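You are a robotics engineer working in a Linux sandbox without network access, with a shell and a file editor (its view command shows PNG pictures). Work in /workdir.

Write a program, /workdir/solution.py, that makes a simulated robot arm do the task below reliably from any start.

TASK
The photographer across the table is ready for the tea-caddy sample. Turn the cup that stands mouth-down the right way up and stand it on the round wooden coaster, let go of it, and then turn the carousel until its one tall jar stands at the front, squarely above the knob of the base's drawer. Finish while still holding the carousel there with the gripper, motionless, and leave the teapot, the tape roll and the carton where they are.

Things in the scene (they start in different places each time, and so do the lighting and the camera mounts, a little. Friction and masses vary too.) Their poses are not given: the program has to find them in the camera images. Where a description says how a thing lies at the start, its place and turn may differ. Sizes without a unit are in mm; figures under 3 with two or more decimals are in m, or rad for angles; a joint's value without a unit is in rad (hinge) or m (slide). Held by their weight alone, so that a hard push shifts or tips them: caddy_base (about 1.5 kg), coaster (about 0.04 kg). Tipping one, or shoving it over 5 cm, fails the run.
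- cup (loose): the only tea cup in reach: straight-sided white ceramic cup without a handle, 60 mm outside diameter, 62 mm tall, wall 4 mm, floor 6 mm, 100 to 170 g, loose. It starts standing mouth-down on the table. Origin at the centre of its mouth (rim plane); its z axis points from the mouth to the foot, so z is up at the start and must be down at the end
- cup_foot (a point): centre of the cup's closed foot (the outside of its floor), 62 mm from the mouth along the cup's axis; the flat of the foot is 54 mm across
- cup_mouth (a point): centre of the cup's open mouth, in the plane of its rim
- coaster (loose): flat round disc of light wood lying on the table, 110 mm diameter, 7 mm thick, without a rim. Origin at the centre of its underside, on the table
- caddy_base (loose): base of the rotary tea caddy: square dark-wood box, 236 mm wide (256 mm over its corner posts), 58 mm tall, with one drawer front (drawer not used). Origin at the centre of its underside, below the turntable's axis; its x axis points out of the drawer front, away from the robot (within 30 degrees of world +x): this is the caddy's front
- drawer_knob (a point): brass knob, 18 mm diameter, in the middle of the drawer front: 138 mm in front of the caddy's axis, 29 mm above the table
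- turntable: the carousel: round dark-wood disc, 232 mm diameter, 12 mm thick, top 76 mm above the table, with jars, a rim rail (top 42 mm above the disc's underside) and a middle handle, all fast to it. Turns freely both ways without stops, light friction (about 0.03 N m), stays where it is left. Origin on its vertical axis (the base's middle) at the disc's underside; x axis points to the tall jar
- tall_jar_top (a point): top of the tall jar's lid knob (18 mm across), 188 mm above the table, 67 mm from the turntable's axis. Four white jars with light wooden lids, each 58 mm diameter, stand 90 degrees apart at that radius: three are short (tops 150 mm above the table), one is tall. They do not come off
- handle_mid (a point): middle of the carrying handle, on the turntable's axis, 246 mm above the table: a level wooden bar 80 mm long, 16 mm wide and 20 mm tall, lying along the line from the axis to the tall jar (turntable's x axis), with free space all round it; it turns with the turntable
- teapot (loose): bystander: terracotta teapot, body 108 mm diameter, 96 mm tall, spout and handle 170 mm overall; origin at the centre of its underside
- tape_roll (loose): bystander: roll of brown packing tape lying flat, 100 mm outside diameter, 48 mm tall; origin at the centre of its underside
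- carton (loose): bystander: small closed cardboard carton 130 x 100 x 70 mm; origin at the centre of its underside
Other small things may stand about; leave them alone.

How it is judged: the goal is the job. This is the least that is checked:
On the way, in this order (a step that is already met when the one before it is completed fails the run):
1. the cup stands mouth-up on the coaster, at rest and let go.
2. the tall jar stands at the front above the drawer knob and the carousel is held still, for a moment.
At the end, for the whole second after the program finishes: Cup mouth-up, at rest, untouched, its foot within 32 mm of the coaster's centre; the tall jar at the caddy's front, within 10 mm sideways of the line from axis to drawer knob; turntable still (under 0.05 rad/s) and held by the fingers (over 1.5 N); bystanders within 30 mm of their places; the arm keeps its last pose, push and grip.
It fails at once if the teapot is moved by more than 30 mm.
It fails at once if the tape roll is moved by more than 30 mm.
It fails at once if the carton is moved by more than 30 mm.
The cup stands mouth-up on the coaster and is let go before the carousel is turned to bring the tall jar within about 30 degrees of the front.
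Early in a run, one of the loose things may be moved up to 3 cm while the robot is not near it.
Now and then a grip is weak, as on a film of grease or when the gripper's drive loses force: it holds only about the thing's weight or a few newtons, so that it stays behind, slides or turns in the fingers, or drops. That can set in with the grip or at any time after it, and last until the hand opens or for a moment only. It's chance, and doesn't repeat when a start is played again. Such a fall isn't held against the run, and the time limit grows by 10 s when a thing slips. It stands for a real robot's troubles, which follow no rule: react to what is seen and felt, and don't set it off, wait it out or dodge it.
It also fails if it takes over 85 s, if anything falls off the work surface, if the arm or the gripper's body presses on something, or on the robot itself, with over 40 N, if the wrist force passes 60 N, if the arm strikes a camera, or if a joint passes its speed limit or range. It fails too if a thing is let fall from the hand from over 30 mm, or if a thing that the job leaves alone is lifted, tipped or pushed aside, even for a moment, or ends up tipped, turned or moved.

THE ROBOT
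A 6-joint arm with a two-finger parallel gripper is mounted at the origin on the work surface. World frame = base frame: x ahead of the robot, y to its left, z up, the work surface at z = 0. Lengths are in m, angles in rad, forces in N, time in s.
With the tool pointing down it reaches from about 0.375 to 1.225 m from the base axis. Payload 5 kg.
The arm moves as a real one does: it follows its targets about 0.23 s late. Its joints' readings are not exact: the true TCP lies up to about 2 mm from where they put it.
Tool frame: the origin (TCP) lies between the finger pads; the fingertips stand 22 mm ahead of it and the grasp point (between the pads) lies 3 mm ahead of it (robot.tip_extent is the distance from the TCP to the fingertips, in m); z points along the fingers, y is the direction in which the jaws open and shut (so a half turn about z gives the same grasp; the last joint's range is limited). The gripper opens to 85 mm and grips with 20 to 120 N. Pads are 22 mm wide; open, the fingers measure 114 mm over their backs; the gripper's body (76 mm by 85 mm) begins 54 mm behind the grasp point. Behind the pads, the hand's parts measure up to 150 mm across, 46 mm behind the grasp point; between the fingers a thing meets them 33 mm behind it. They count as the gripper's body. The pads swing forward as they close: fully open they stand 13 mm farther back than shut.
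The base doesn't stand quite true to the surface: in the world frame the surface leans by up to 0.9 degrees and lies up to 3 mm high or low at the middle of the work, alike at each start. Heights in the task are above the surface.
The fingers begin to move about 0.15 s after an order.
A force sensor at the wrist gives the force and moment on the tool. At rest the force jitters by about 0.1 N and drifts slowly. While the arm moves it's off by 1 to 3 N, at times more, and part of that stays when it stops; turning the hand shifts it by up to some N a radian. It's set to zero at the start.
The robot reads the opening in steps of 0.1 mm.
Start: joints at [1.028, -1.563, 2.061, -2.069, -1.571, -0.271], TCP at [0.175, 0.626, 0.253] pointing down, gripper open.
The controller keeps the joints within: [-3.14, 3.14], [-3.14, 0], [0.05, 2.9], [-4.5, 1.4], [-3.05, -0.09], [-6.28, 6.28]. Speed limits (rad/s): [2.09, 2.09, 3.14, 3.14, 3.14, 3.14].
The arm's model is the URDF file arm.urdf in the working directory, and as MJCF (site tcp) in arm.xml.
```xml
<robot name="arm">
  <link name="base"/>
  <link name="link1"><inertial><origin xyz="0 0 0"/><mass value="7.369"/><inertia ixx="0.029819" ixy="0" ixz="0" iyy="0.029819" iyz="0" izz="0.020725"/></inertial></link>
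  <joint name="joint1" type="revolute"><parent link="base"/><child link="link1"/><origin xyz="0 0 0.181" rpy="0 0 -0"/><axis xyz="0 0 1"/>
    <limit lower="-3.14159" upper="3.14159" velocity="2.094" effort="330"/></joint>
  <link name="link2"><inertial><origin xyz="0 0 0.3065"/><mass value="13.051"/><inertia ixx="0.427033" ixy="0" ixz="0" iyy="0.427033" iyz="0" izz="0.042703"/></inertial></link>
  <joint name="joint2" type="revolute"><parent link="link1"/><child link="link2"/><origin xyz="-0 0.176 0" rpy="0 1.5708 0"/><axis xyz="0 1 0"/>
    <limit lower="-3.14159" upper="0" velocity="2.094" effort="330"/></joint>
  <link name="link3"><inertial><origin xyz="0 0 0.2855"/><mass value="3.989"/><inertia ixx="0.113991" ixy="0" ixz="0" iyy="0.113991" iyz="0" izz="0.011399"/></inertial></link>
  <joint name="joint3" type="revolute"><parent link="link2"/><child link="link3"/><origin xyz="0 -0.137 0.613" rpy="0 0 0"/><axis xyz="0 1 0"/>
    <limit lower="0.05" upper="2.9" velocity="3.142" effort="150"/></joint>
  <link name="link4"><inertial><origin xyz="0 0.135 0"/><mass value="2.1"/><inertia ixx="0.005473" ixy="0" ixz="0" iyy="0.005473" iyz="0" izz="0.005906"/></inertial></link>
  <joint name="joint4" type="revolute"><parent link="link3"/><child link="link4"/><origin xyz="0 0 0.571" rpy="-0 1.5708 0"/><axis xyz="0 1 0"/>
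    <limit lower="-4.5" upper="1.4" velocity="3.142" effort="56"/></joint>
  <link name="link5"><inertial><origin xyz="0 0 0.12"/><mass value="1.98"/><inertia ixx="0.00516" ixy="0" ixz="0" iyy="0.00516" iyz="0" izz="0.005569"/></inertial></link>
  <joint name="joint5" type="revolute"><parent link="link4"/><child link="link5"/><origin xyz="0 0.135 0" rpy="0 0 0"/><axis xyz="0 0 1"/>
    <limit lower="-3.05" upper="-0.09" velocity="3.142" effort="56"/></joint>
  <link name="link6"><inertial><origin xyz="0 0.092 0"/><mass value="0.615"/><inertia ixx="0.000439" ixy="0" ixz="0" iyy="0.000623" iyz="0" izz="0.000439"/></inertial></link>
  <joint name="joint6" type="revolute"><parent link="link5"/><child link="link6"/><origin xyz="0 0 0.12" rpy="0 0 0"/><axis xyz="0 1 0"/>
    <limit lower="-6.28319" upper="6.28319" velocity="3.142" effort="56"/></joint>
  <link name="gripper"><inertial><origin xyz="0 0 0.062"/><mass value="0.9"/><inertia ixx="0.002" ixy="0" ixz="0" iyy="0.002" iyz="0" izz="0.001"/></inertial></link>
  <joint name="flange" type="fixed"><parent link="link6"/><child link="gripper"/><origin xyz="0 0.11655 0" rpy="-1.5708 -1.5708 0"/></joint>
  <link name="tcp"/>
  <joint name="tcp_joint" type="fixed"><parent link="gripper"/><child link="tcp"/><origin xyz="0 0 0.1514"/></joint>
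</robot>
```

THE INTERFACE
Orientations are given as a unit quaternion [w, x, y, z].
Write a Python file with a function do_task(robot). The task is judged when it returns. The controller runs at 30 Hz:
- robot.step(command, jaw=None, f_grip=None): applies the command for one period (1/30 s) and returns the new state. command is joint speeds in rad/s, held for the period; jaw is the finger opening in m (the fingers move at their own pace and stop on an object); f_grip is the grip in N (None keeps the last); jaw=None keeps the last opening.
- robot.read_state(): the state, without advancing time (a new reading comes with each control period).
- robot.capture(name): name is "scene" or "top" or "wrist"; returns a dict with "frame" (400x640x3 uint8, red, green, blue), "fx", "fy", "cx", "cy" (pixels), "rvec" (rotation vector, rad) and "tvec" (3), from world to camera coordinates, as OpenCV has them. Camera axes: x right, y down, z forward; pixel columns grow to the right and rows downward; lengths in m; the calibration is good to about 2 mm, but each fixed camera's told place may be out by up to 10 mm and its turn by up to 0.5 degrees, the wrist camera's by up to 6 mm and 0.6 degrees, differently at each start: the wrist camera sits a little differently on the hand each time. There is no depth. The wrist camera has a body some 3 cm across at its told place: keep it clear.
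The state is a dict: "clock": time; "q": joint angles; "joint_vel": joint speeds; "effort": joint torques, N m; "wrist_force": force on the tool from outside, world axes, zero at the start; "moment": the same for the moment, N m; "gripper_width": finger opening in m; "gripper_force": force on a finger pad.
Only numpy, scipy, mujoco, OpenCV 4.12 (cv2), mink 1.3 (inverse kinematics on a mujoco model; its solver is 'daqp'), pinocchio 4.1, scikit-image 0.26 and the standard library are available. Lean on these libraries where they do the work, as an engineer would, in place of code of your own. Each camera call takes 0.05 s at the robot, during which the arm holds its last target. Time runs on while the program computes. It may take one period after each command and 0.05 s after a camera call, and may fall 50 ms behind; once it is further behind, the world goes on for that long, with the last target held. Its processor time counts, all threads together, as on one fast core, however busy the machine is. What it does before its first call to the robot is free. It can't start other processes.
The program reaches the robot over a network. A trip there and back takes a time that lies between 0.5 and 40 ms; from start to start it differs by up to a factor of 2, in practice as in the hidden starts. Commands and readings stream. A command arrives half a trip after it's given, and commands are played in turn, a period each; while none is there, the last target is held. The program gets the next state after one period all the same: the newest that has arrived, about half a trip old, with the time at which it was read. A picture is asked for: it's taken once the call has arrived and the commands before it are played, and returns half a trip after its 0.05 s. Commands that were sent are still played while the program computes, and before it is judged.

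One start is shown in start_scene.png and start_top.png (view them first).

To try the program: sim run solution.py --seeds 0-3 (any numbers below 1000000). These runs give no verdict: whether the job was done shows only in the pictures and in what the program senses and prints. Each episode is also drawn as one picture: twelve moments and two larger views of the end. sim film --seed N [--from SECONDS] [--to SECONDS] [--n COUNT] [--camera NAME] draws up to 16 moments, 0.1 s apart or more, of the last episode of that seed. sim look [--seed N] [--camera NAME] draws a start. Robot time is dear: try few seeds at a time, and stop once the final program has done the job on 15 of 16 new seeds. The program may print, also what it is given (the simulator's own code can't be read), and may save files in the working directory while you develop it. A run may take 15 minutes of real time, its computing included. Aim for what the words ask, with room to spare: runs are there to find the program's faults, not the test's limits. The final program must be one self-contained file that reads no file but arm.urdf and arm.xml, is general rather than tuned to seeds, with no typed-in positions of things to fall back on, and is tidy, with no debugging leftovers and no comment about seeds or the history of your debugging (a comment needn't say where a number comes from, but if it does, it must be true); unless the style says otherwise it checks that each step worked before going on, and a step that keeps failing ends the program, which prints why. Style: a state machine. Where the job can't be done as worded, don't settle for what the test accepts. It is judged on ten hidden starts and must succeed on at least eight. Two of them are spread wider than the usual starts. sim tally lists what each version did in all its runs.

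View /workdir/start_scene.png

View /workdir/start_top.png

```bash
cd /workdir; ls -la; cat arm.xml; sim --help; nproc; python -V
```

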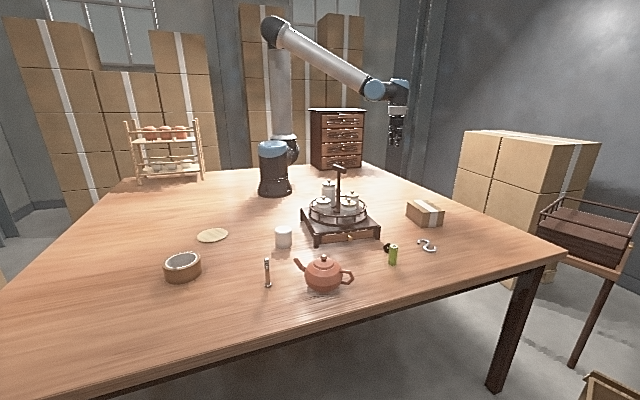

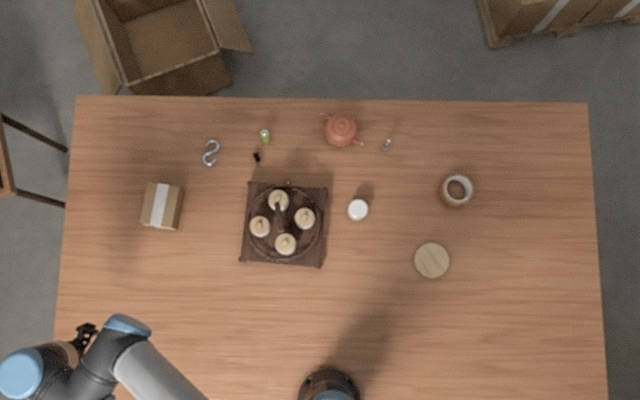

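```text
total 764
drwxr-xr-x  3 agent agent   4096 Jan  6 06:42 .
drwxr-xr-x 23 root  root    4096 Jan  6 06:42 ..
-rw-r--r--  1 agent agent   2861 Jan  1  1970 arm.urdf
-rw-r--r--  1 agent agent   1916 Jan  1  1970 arm.xml
drwxr-xr-x  2 agent agent   4096 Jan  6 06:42 pics
-rw-r--r--  1 agent agent 412702 Jan  1  1970 start_scene.png
-rw-r--r--  1 agent agent 344694 Jan  1  1970 start_top.png
<mujoco model="arm">
  <compiler angle="radian" eulerseq="XYZ"/>
  <worldbody>
    <body name="link1" pos="0 0 0.181" euler="0 0 -0">
      <joint name="joint1" axis="0 0 1" range="-3.14159 3.14159" armature="7.38"/>
      <inertial pos="0 0 0" mass="7.369" fullinertia="0.029819 0.029819 0.020725 0 0 0"/>
      <body name="link2" pos="-0 0.176 0" euler="0 1.5708 0">
        <joint name="joint2" axis="0 1 0" range="-3.14159 0" armature="7.38"/>
        <inertial pos="0 0 0.3065" mass="13.051" fullinertia="0.427033 0.427033 0.042703 0 0 0"/>
        <body name="link3" pos="0 -0.137 0.613" euler="0 0 0">
          <joint name="joint3" axis="0 1 0" range="0.05 2.9" armature="2.77"/>
          <inertial pos="0 0 0.2855" mass="3.989" fullinertia="0.113991 0.113991 0.011399 0 0 0"/>
          <body name="link4" pos="0 0 0.571" euler="-0 1.5708 0">
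            <joint name="joint4" axis="0 1 0" range="-4.5 1.4" armature="0.847"/>
            <inertial pos="0 0.135 0" mass="2.1" fullinertia="0.005473 0.005473 0.005906 0 0 0"/>
            <body name="link5" pos="0 0.135 0" euler="0 0 0">
              <joint name="joint5" axis="0 0 1" range="-3.05 -0.09" armature="0.839"/>
              <inertial pos="0 0 0.12" mass="1.98" fullinertia="0.00516 0.00516 0.005569 0 0 0"/>
              <body name="link6" pos="0 0 0.12" euler="0 0 0">
                <joint name="joint6" axis="0 1 0" range="-6.28319 6.28319" armature="0.833"/>
                <inertial pos="0 0.092 0" mass="0.615" fullinertia="0.000439 0.000623 0.000439 0 0 0"/>
                <body name="gripper" pos="0 0.11655 0" euler="-1.5708 -1.5708 0">
                  <inertial pos="0 0 0.062" mass="0.9" diaginertia="0.002 0.002 0.001"/>
                  <site name="tcp" pos="0 0 0.1514"/>
                </body>
              </body>
            </body>
          </body>
        </body>
      </body>
    </body>
  </worldbody>
</mujoco>usage: sim [-h] {run,look,film,tally} ...

positional arguments:
  {run,look,film,tally}

options:
  -h, --help            show this help message and exit
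4
Python 3.13.15
```

```bash
cd /workdir; for c in run look film tally; do sim $c --help; done; ls pics; sim tally
```

```text
usage: sim run [-h] [--seeds SEEDS] [--film] program

positional arguments:
  program

options:
  -h, --help     show this help message and exit
  --seeds SEEDS
  --film
usage: sim look [-h] [--seed SEED] [--camera CAMERA]

options:
  -h, --help       show this help message and exit
  --seed SEED
  --camera CAMERA
usage: sim film [-h] [--seed SEED] [--from START] [--to STOP] [--n N]
                [--camera CAMERA]

options:
  -h, --help       show this help message and exit
  --seed SEED
  --from START
  --to STOP
  --n N
  --camera CAMERA
usage: sim tally [-h] [program]

positional arguments:
  program

options:
  -h, --help  show this help message and exit
no runs yet
```

```bash
cd /workdir; time (for s in 0 1 2 3 4 5; do sim look --seed $s; done); sim look --seed 0 --camera wrist; ls -la pics
```

```text
picture: /workdir/pics/look_1.png
picture: /workdir/pics/look_2.png
picture: /workdir/pics/look_3.png
picture: /workdir/pics/look_4.png
picture: /workdir/pics/look_5.png
picture: /workdir/pics/look_6.png
picture: /workdir/pics/look_7.png
total 2784
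drwxr-xr-x 2 agent agent   4096 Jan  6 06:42 .
drwxr-xr-x 3 agent agent   4096 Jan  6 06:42 ..
-rw-r--r-- 1 agent agent 403921 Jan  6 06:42 look_1.png
-rw-r--r-- 1 agent agent 413396 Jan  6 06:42 look_2.png
-rw-r--r-- 1 agent agent 413305 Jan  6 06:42 look_3.png
-rw-r--r-- 1 agent agent 413170 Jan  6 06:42 look_4.png
-rw-r--r-- 1 agent agent 410323 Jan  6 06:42 look_5.png
-rw-r--r-- 1 agent agent 415440 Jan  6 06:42 look_6.png
-rw-r--r-- 1 agent agent 361234 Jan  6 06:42 look_7.png

real	0m10.191s
user	0m0.121s
sys	0m0.038s
```

```bash
cd /workdir; for s in 0 1 2 3 4 5 6 7 8 9 10 11; do sim look --seed $s --camera top; done; cat > mont.py <<'E'
import sys,cv2,numpy as np
out,cols=sys.argv[1],int(sys.argv[2])
ims=[cv2.imread(f) for f in sys.argv[3:]]
while len(ims)%cols: ims.append(np.zeros_like(ims[0]))
cv2.imwrite(out,np.vstack([np.hstack(ims[i:i+cols]) for i in range(0,len(ims),cols)]))
E
python mont.py m1.png 3 pics/look_{1..7}.png; python mont.py m2.png 3 pics/look_{8..19}.png
```

View /workdir/m1.png

View /workdir/m2.png

```text
picture: /workdir/pics/look_8.png
picture: /workdir/pics/look_9.png
picture: /workdir/pics/look_10.png
picture: /workdir/pics/look_11.png
picture: /workdir/pics/look_12.png
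picture: /workdir/pics/look_13.png
picture: /workdir/pics/look_14.png
picture: /workdir/pics/look_15.png
picture: /workdir/pics/look_16.png
picture: /workdir/pics/look_17.png
picture: /workdir/pics/look_18.png
picture: /workdir/pics/look_19.png
```

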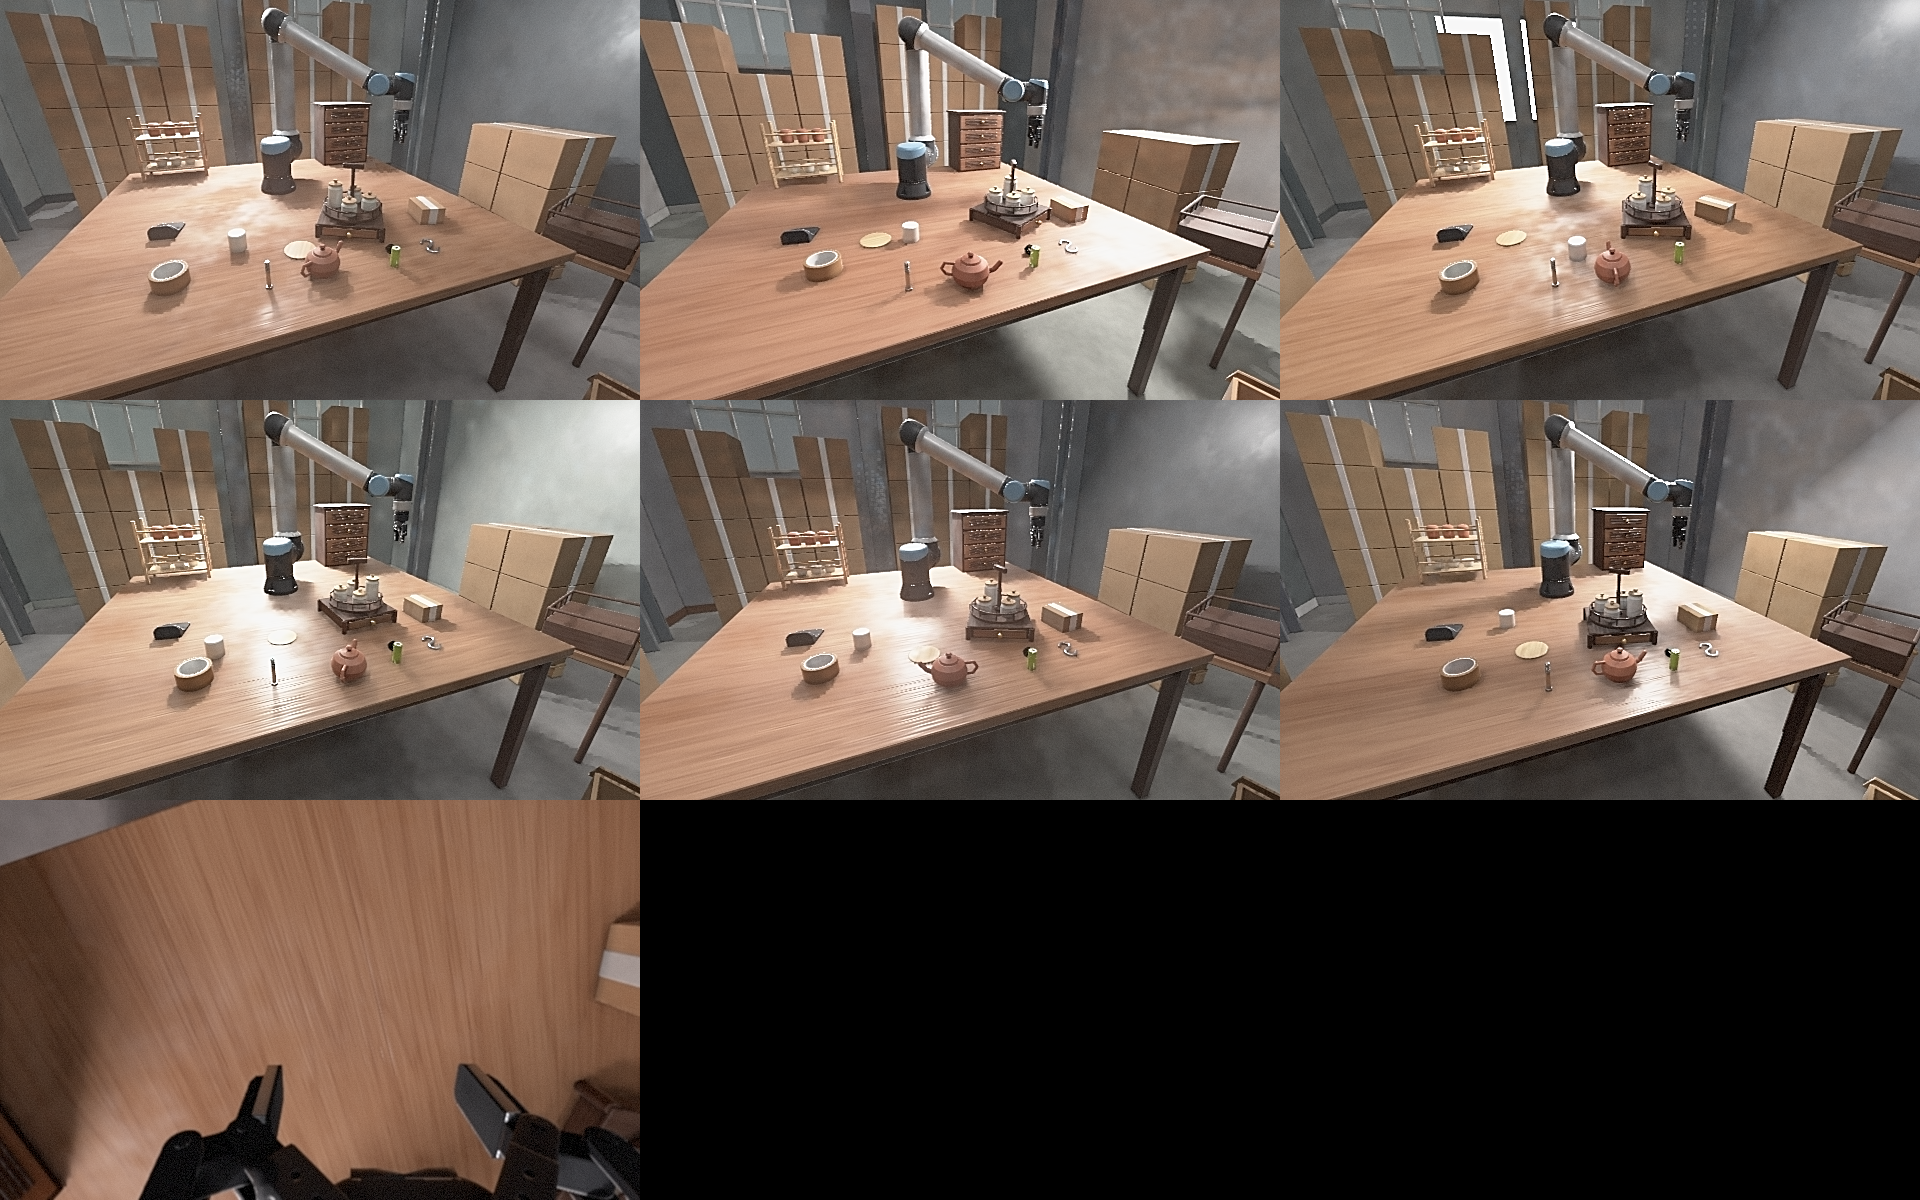

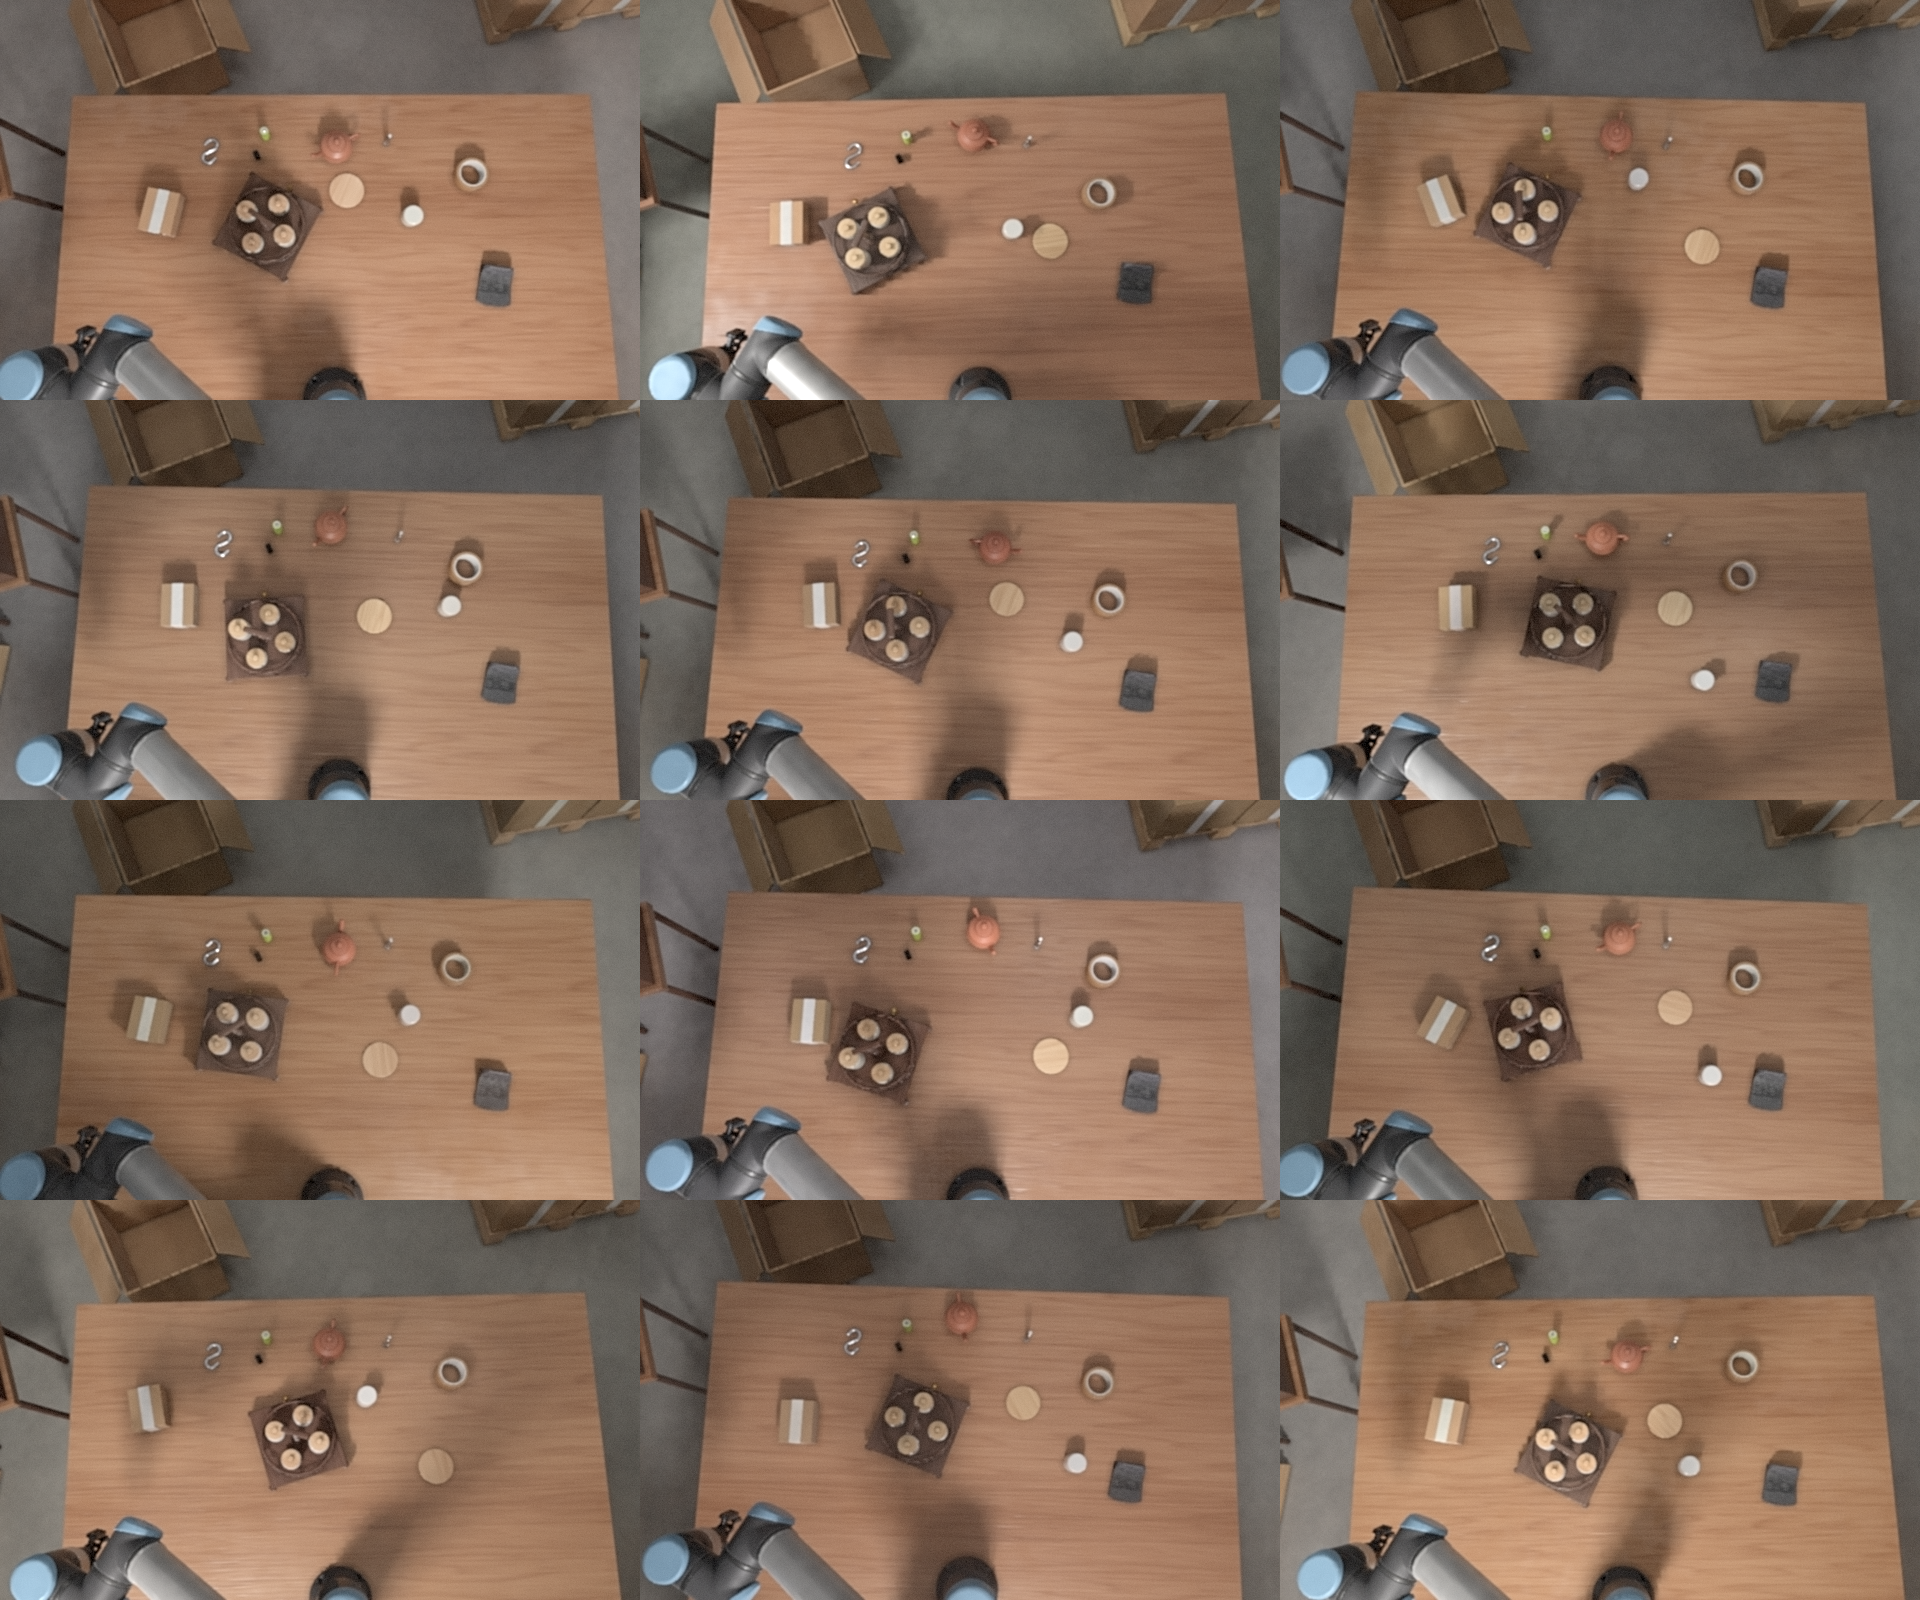

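```bash
cd /workdir; mkdir -p data; cat > ex0.py <<'E'
import numpy as np, mujoco, cv2, pickle, time, os
def do_task(robot):
    m=mujoco.MjModel.from_xml_path('arm.xml'); d=mujoco.MjData(m)
    s=robot.read_state(); print(s, [a for a in dir(robot) if not a.startswith('_')], robot.tip_extent)
    d.qpos[:]=s['q']; mujoco.mj_kinematics(m,d)
    p=d.site_xpos[0].copy(); R=d.site_xmat[0].reshape(3,3).copy()
    np.set_printoptions(precision=4,suppress=True)
    print(p,R)
    for n in ['scene','top','wrist']:
        c=robot.capture(n); Rc=cv2.Rodrigues(np.array(c['rvec'],float))[0]; o=-Rc.T@np.array(c['tvec'])
        print(n,{k:v for k,v in c.items() if k!='frame'},o); print(Rc.T)
        if n=='wrist': print('in tool',R.T@(o-p)); print(R.T@Rc.T)
E
time sim run ex0.py --seeds 0-1
```

```text
seed 0: ran (1.47 s)
  peaks (forces smoothed over 0.04 s; joint_speed as a share of its limit): {'wrist_N': 0.03, 'joint_speed': 0.0}
  printed:
    {'clock': 0.0, 'q': array([ 1.02797128, -1.56331577,  2.06125469, -2.06878926, -1.57079856,
           -0.27107436]), 'joint_vel': array([ 1.00942543e-03, -3.45134668e-04, -1.48233096e-03, -9.97345948e-05,
           -8.58535896e-04, -7.40168689e-06]), 'effort': array([-3.01425017e-01, -4.13968622e+01, -4.16654900e+01, -4.16382925e+00,
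            6.53178634e-03,  1.09626094e-02]), 'wrist_force': array([0., 0., 0.]), 'moment': array([-4.86391981e-05, -6.84369056e-04,  4.13981959e-04]), 'gripper_force': 0.0, 'gripper_width': 0.08538699999999999} ['Unreachable', 'capture', 'read_state', 'step', 'tip_extent'] 0.022
    [0.1745 0.6261 0.2533] [[ 0.2684  0.9633  0.    ]
     [ 0.9633 -0.2684  0.    ]
     [ 0.      0.     -1.    ]]
    scene {'fx': 272.13672373743054, 'fy': 272.13672373743054, 'cx': 324.7620867138991, 'cy': 200.39069644954313, 'rvec': array([ 1.6741,  1.1739, -0.7914]), 'tvec': array([-0.2573, -0.0493,  1.5009])} [ 1.4128 -0.2369  0.5188]
    [[ 0.3402  0.3535 -0.8714]
     [ 0.9404 -0.1288  0.3148]
     [-0.0009 -0.9265 -0.3762]]
    top {'fx': 499.3890895267544, 'fy': 499.3890895267544, 'cx': 316.3245437176676, 'cy': 199.57607646044465, 'rvec': array([ 2.136 , -2.1566,  0.1713]), 'tvec': array([0.0574, 0.6024, 1.4889])} [0.3715 0.0648 1.5623]
    [[-0.0101 -0.9885  0.1508]
     [-0.9999  0.0089 -0.0086]
     [ 0.0072 -0.1509 -0.9885]]
    wrist {'fx': 301.1299522752671, 'fy': 301.1299522752671, 'cx': 322.682167737023, 'cy': 196.24619132034817, 'rvec': array([-2.7865,  0.3807,  0.0632]), 'tvec': array([0.0217, 0.5719, 0.5935])} [0.1758 0.7129 0.375 ]
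    [[ 0.9634 -0.2537 -0.087 ]
     [-0.2682 -0.9109 -0.3136]
     [ 0.0003  0.3255 -0.9456]]
    in tool [ 0.0839 -0.0221 -0.1217]
    [[ 0.0003 -0.9455 -0.3255]
     [ 1.      0.0001  0.0004]
     [-0.0003 -0.3255  0.9455]]
seed 1: ran (1.47 s)
  peaks (forces smoothed over 0.04 s; joint_speed as a share of its limit): {'wrist_N': 0.03, 'joint_speed': 0.0}
  printed:
    {'clock': 0.0, 'q': array([ 1.02800594, -1.56328402,  2.06120637, -2.06882375, -1.57078877,
           -0.27098269]), 'joint_vel': array([-2.12333567e-05,  3.81407896e-04, -1.26250921e-03,  4.58533948e-04,
            2.00946579e-03,  1.29305301e-03]), 'effort': array([-2.95489611e-01, -4.14327536e+01, -4.16519433e+01, -4.15976451e+00,
            3.67772982e-02,  2.55027327e-02]), 'wrist_force': array([0., 0., 0.]), 'moment': array([0.00793223, 0.00528785, 0.00298895]), 'gripper_force': 0.0, 'gripper_width': 0.08538699999999999} ['Unreachable', 'capture', 'read_state', 'step', 'tip_extent'] 0.022
    [0.1745 0.6262 0.2533] [[ 0.2685  0.9633  0.    ]
     [ 0.9633 -0.2685  0.0001]
     [ 0.0001  0.     -1.    ]]
    scene {'fx': 272.13672373743054, 'fy': 272.13672373743054, 'cx': 324.7620867138991, 'cy': 200.39069644954313, 'rvec': array([ 1.6572,  1.1331, -0.7861]), 'tvec': array([-0.2788, -0.0425,  1.4907])} [ 1.4171 -0.2574  0.4767]
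    [[ 0.3649  0.3232 -0.8732]
     [ 0.9311 -0.1235  0.3433]
     [ 0.0031 -0.9382 -0.346 ]]
    top {'fx': 499.3890895267544, 'fy': 499.3890895267544, 'cx': 316.3245437176676, 'cy': 199.57607646044465, 'rvec': array([ 2.1177, -2.1602,  0.1705]), 'tvec': array([0.0856, 0.5927, 1.5054])} [0.3492 0.077  1.5802]
    [[-0.0198 -0.9873  0.1579]
     [-0.9998  0.0197 -0.0021]
     [-0.0011 -0.1579 -0.9875]]
    wrist {'fx': 301.1299522752671, 'fy': 301.1299522752671, 'cx': 322.682167737023, 'cy': 196.24619132034817, 'rvec': array([-2.7865,  0.3807,  0.0632]), 'tvec': array([0.0217, 0.5719, 0.5935])} [0.1758 0.7129 0.375 ]
    [[ 0.9634 -0.2537 -0.087 ]
     [-0.2682 -0.9109 -0.3136]
     [ 0.0003  0.3255 -0.9456]]
    in tool [ 0.0839 -0.0221 -0.1217]
    [[ 0.0003 -0.9455 -0.3256]
     [ 1.      0.0002  0.0004]
     [-0.0003 -0.3256  0.9455]]
2 run

real	0m3.640s
user	0m0.021s
sys	0m0.018s
```

```bash
cd /workdir; cat > ex1.py <<'E'
import numpy as np, mujoco, cv2, pickle, time, os, mink
from scipy.spatial.transform import Rotation as Rot
m=mujoco.MjModel.from_xml_path('arm.xml'); cfg=mink.Configuration(m)
task=mink.FrameTask('tcp','site',1.0,1.0,lm_damping=1e-4); lim=[mink.ConfigurationLimit(m)]
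def fk(q):
    cfg.update(q); return cfg.data.site_xpos[0].copy(), cfg.data.site_xmat[0].reshape(3,3).copy()
def ik(p,R,q):
    cfg.update(q); task.set_target(mink.SE3.from_rotation_and_translation(mink.SO3.from_matrix(R),p))
    for i in range(60):
        v=mink.solve_ik(cfg,[task],1.0,'daqp',1e-6,limits=lim); n=np.abs(v).max()
        cfg.integrate_inplace(v*min(1,0.5/max(n,1e-9)),1.0)
        if n<1e-5: break
    return cfg.q.copy()
def down(yaw,tilt=0):
    return Rot.from_euler('z',yaw).as_matrix()@np.diag([1,-1,-1.])@Rot.from_euler('y',tilt).as_matrix()
def do_task(robot):
    s=robot.read_state(); qc=s['q'].copy(); log=[]; caps=[]
    def step(v,**k):
        nonlocal qc,s
        s=robot.step(v,**k); qc=qc+v/30; log.append((qc.copy(),s))
    def go(q):
        q0=qc.copy(); T=max(0.6,1.875*np.max(np.abs(q-q0)/np.array([1.2,1.2,1.8,2,2,2.6]))); n=int(T*30)
        for i in range(1,n+1):
            u=i/n; step((q0+(q-q0)*(10*u**3-15*u**4+6*u**5)-qc)*30)
        for i in range(15): step(np.zeros(6))
    def cap(n):
        c=robot.capture(n); c['name']=n; c['state']=robot.read_state(); c['qc']=qc.copy(); caps.append(c); return c
    c=cap('top'); cap('scene'); cap('wrist')
    Rc=cv2.Rodrigues(c['rvec'])[0]; o=-Rc.T@c['tvec']
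    def back(u,v,z):
        d=Rc.T@np.array([(u-c['cx'])/c['fx'],(v-c['cy'])/c['fy'],1]); return o+d*(z-o[2])/d[2]
    f=c['frame'].astype(np.float32)
    w=cv2.blur(f.min(2),(11,11))[120:320,250:560]; v,u=np.unravel_index(w.argmax(),w.shape); cup=back(u+250,v+120,0.06)
    w=cv2.blur(f[...,0],(75,75))[150:290,170:380]; v,u=np.unravel_index(w.argmin(),w.shape); cad=back(u+170,v+150,0.06)
    print(cup,cad)
    t=time.process_time(); ik(cad+[0,0,.3],down(0),qc); print('ik',time.process_time()-t)
    for p,yaw in [(np.r_[cad[:2],0.36],1.57),(np.r_[cad[:2],0.31],0),(np.r_[0.55,-0.15,0.36],0),(np.r_[cup[:2],0.2],0),(np.r_[cup[:2],0.2],-1.57),(np.r_[cup[:2],0.2],-3.0)]:
        go(ik(p,down(yaw),qc)); cap('wrist')
    cap('top');cap('scene')
    for j in (0.06,0.016,0.0):
        for i in range(25): step(np.zeros(6),jaw=j,f_grip=40)
        cap('wrist')
    k=len(os.listdir('data'))
    pickle.dump((caps,log),open(f'data/e{k}.pkl','wb'))
    print('saved',k)
E
time sim run ex1.py --seeds 0-3; ls data
```

```text
seed 0: ran (13.89 s)
  peaks (forces smoothed over 0.04 s; joint_speed as a share of its limit): {'wrist_N': 2.79, 'joint_speed': 0.76}
  printed:
    [ 0.54156454 -0.24064562  0.06      ] [0.54275354 0.2135359  0.06      ]
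    ik 0.0015981609999999868
    saved 1
seed 1: ran (13.87 s)
  peaks (forces smoothed over 0.04 s; joint_speed as a share of its limit): {'wrist_N': 2.65, 'joint_speed': 0.76}
  printed:
    [ 0.49801163 -0.08823865  0.06      ] [0.48653119 0.25682715 0.06      ]
    ik 0.0025575520000000185
    saved 3
seed 2: ran (13.82 s)
  peaks (forces smoothed over 0.04 s; joint_speed as a share of its limit): {'wrist_N': 3.13, 'joint_speed': 0.76}
  printed:
    [ 0.68426446 -0.0794857   0.06      ] [0.63063165 0.23451448 0.06      ]
    ik 0.003965502999999981
    saved 0
seed 3: ran (13.9 s)
  peaks (forces smoothed over 0.04 s; joint_speed as a share of its limit): {'wrist_N': 3.63, 'joint_speed': 0.76}
  printed:
    [ 0.56100975 -0.33591446  0.06      ] [0.5884244  0.21144111 0.06      ]
    ik 0.0040005630000000125
    saved 2
seed 0 drawn, picture: /workdir/pics/film_6_0.png
seed 1 drawn, picture: /workdir/pics/film_6_1.png
seed 2 drawn, picture: /workdir/pics/film_6_2.png
seed 3 drawn, picture: /workdir/pics/film_6_3.png
4 run
e0.pkl
e1.pkl
e2.pkl
e3.pkl

real	0m29.289s
user	0m0.037s
sys	0m0.009s
```

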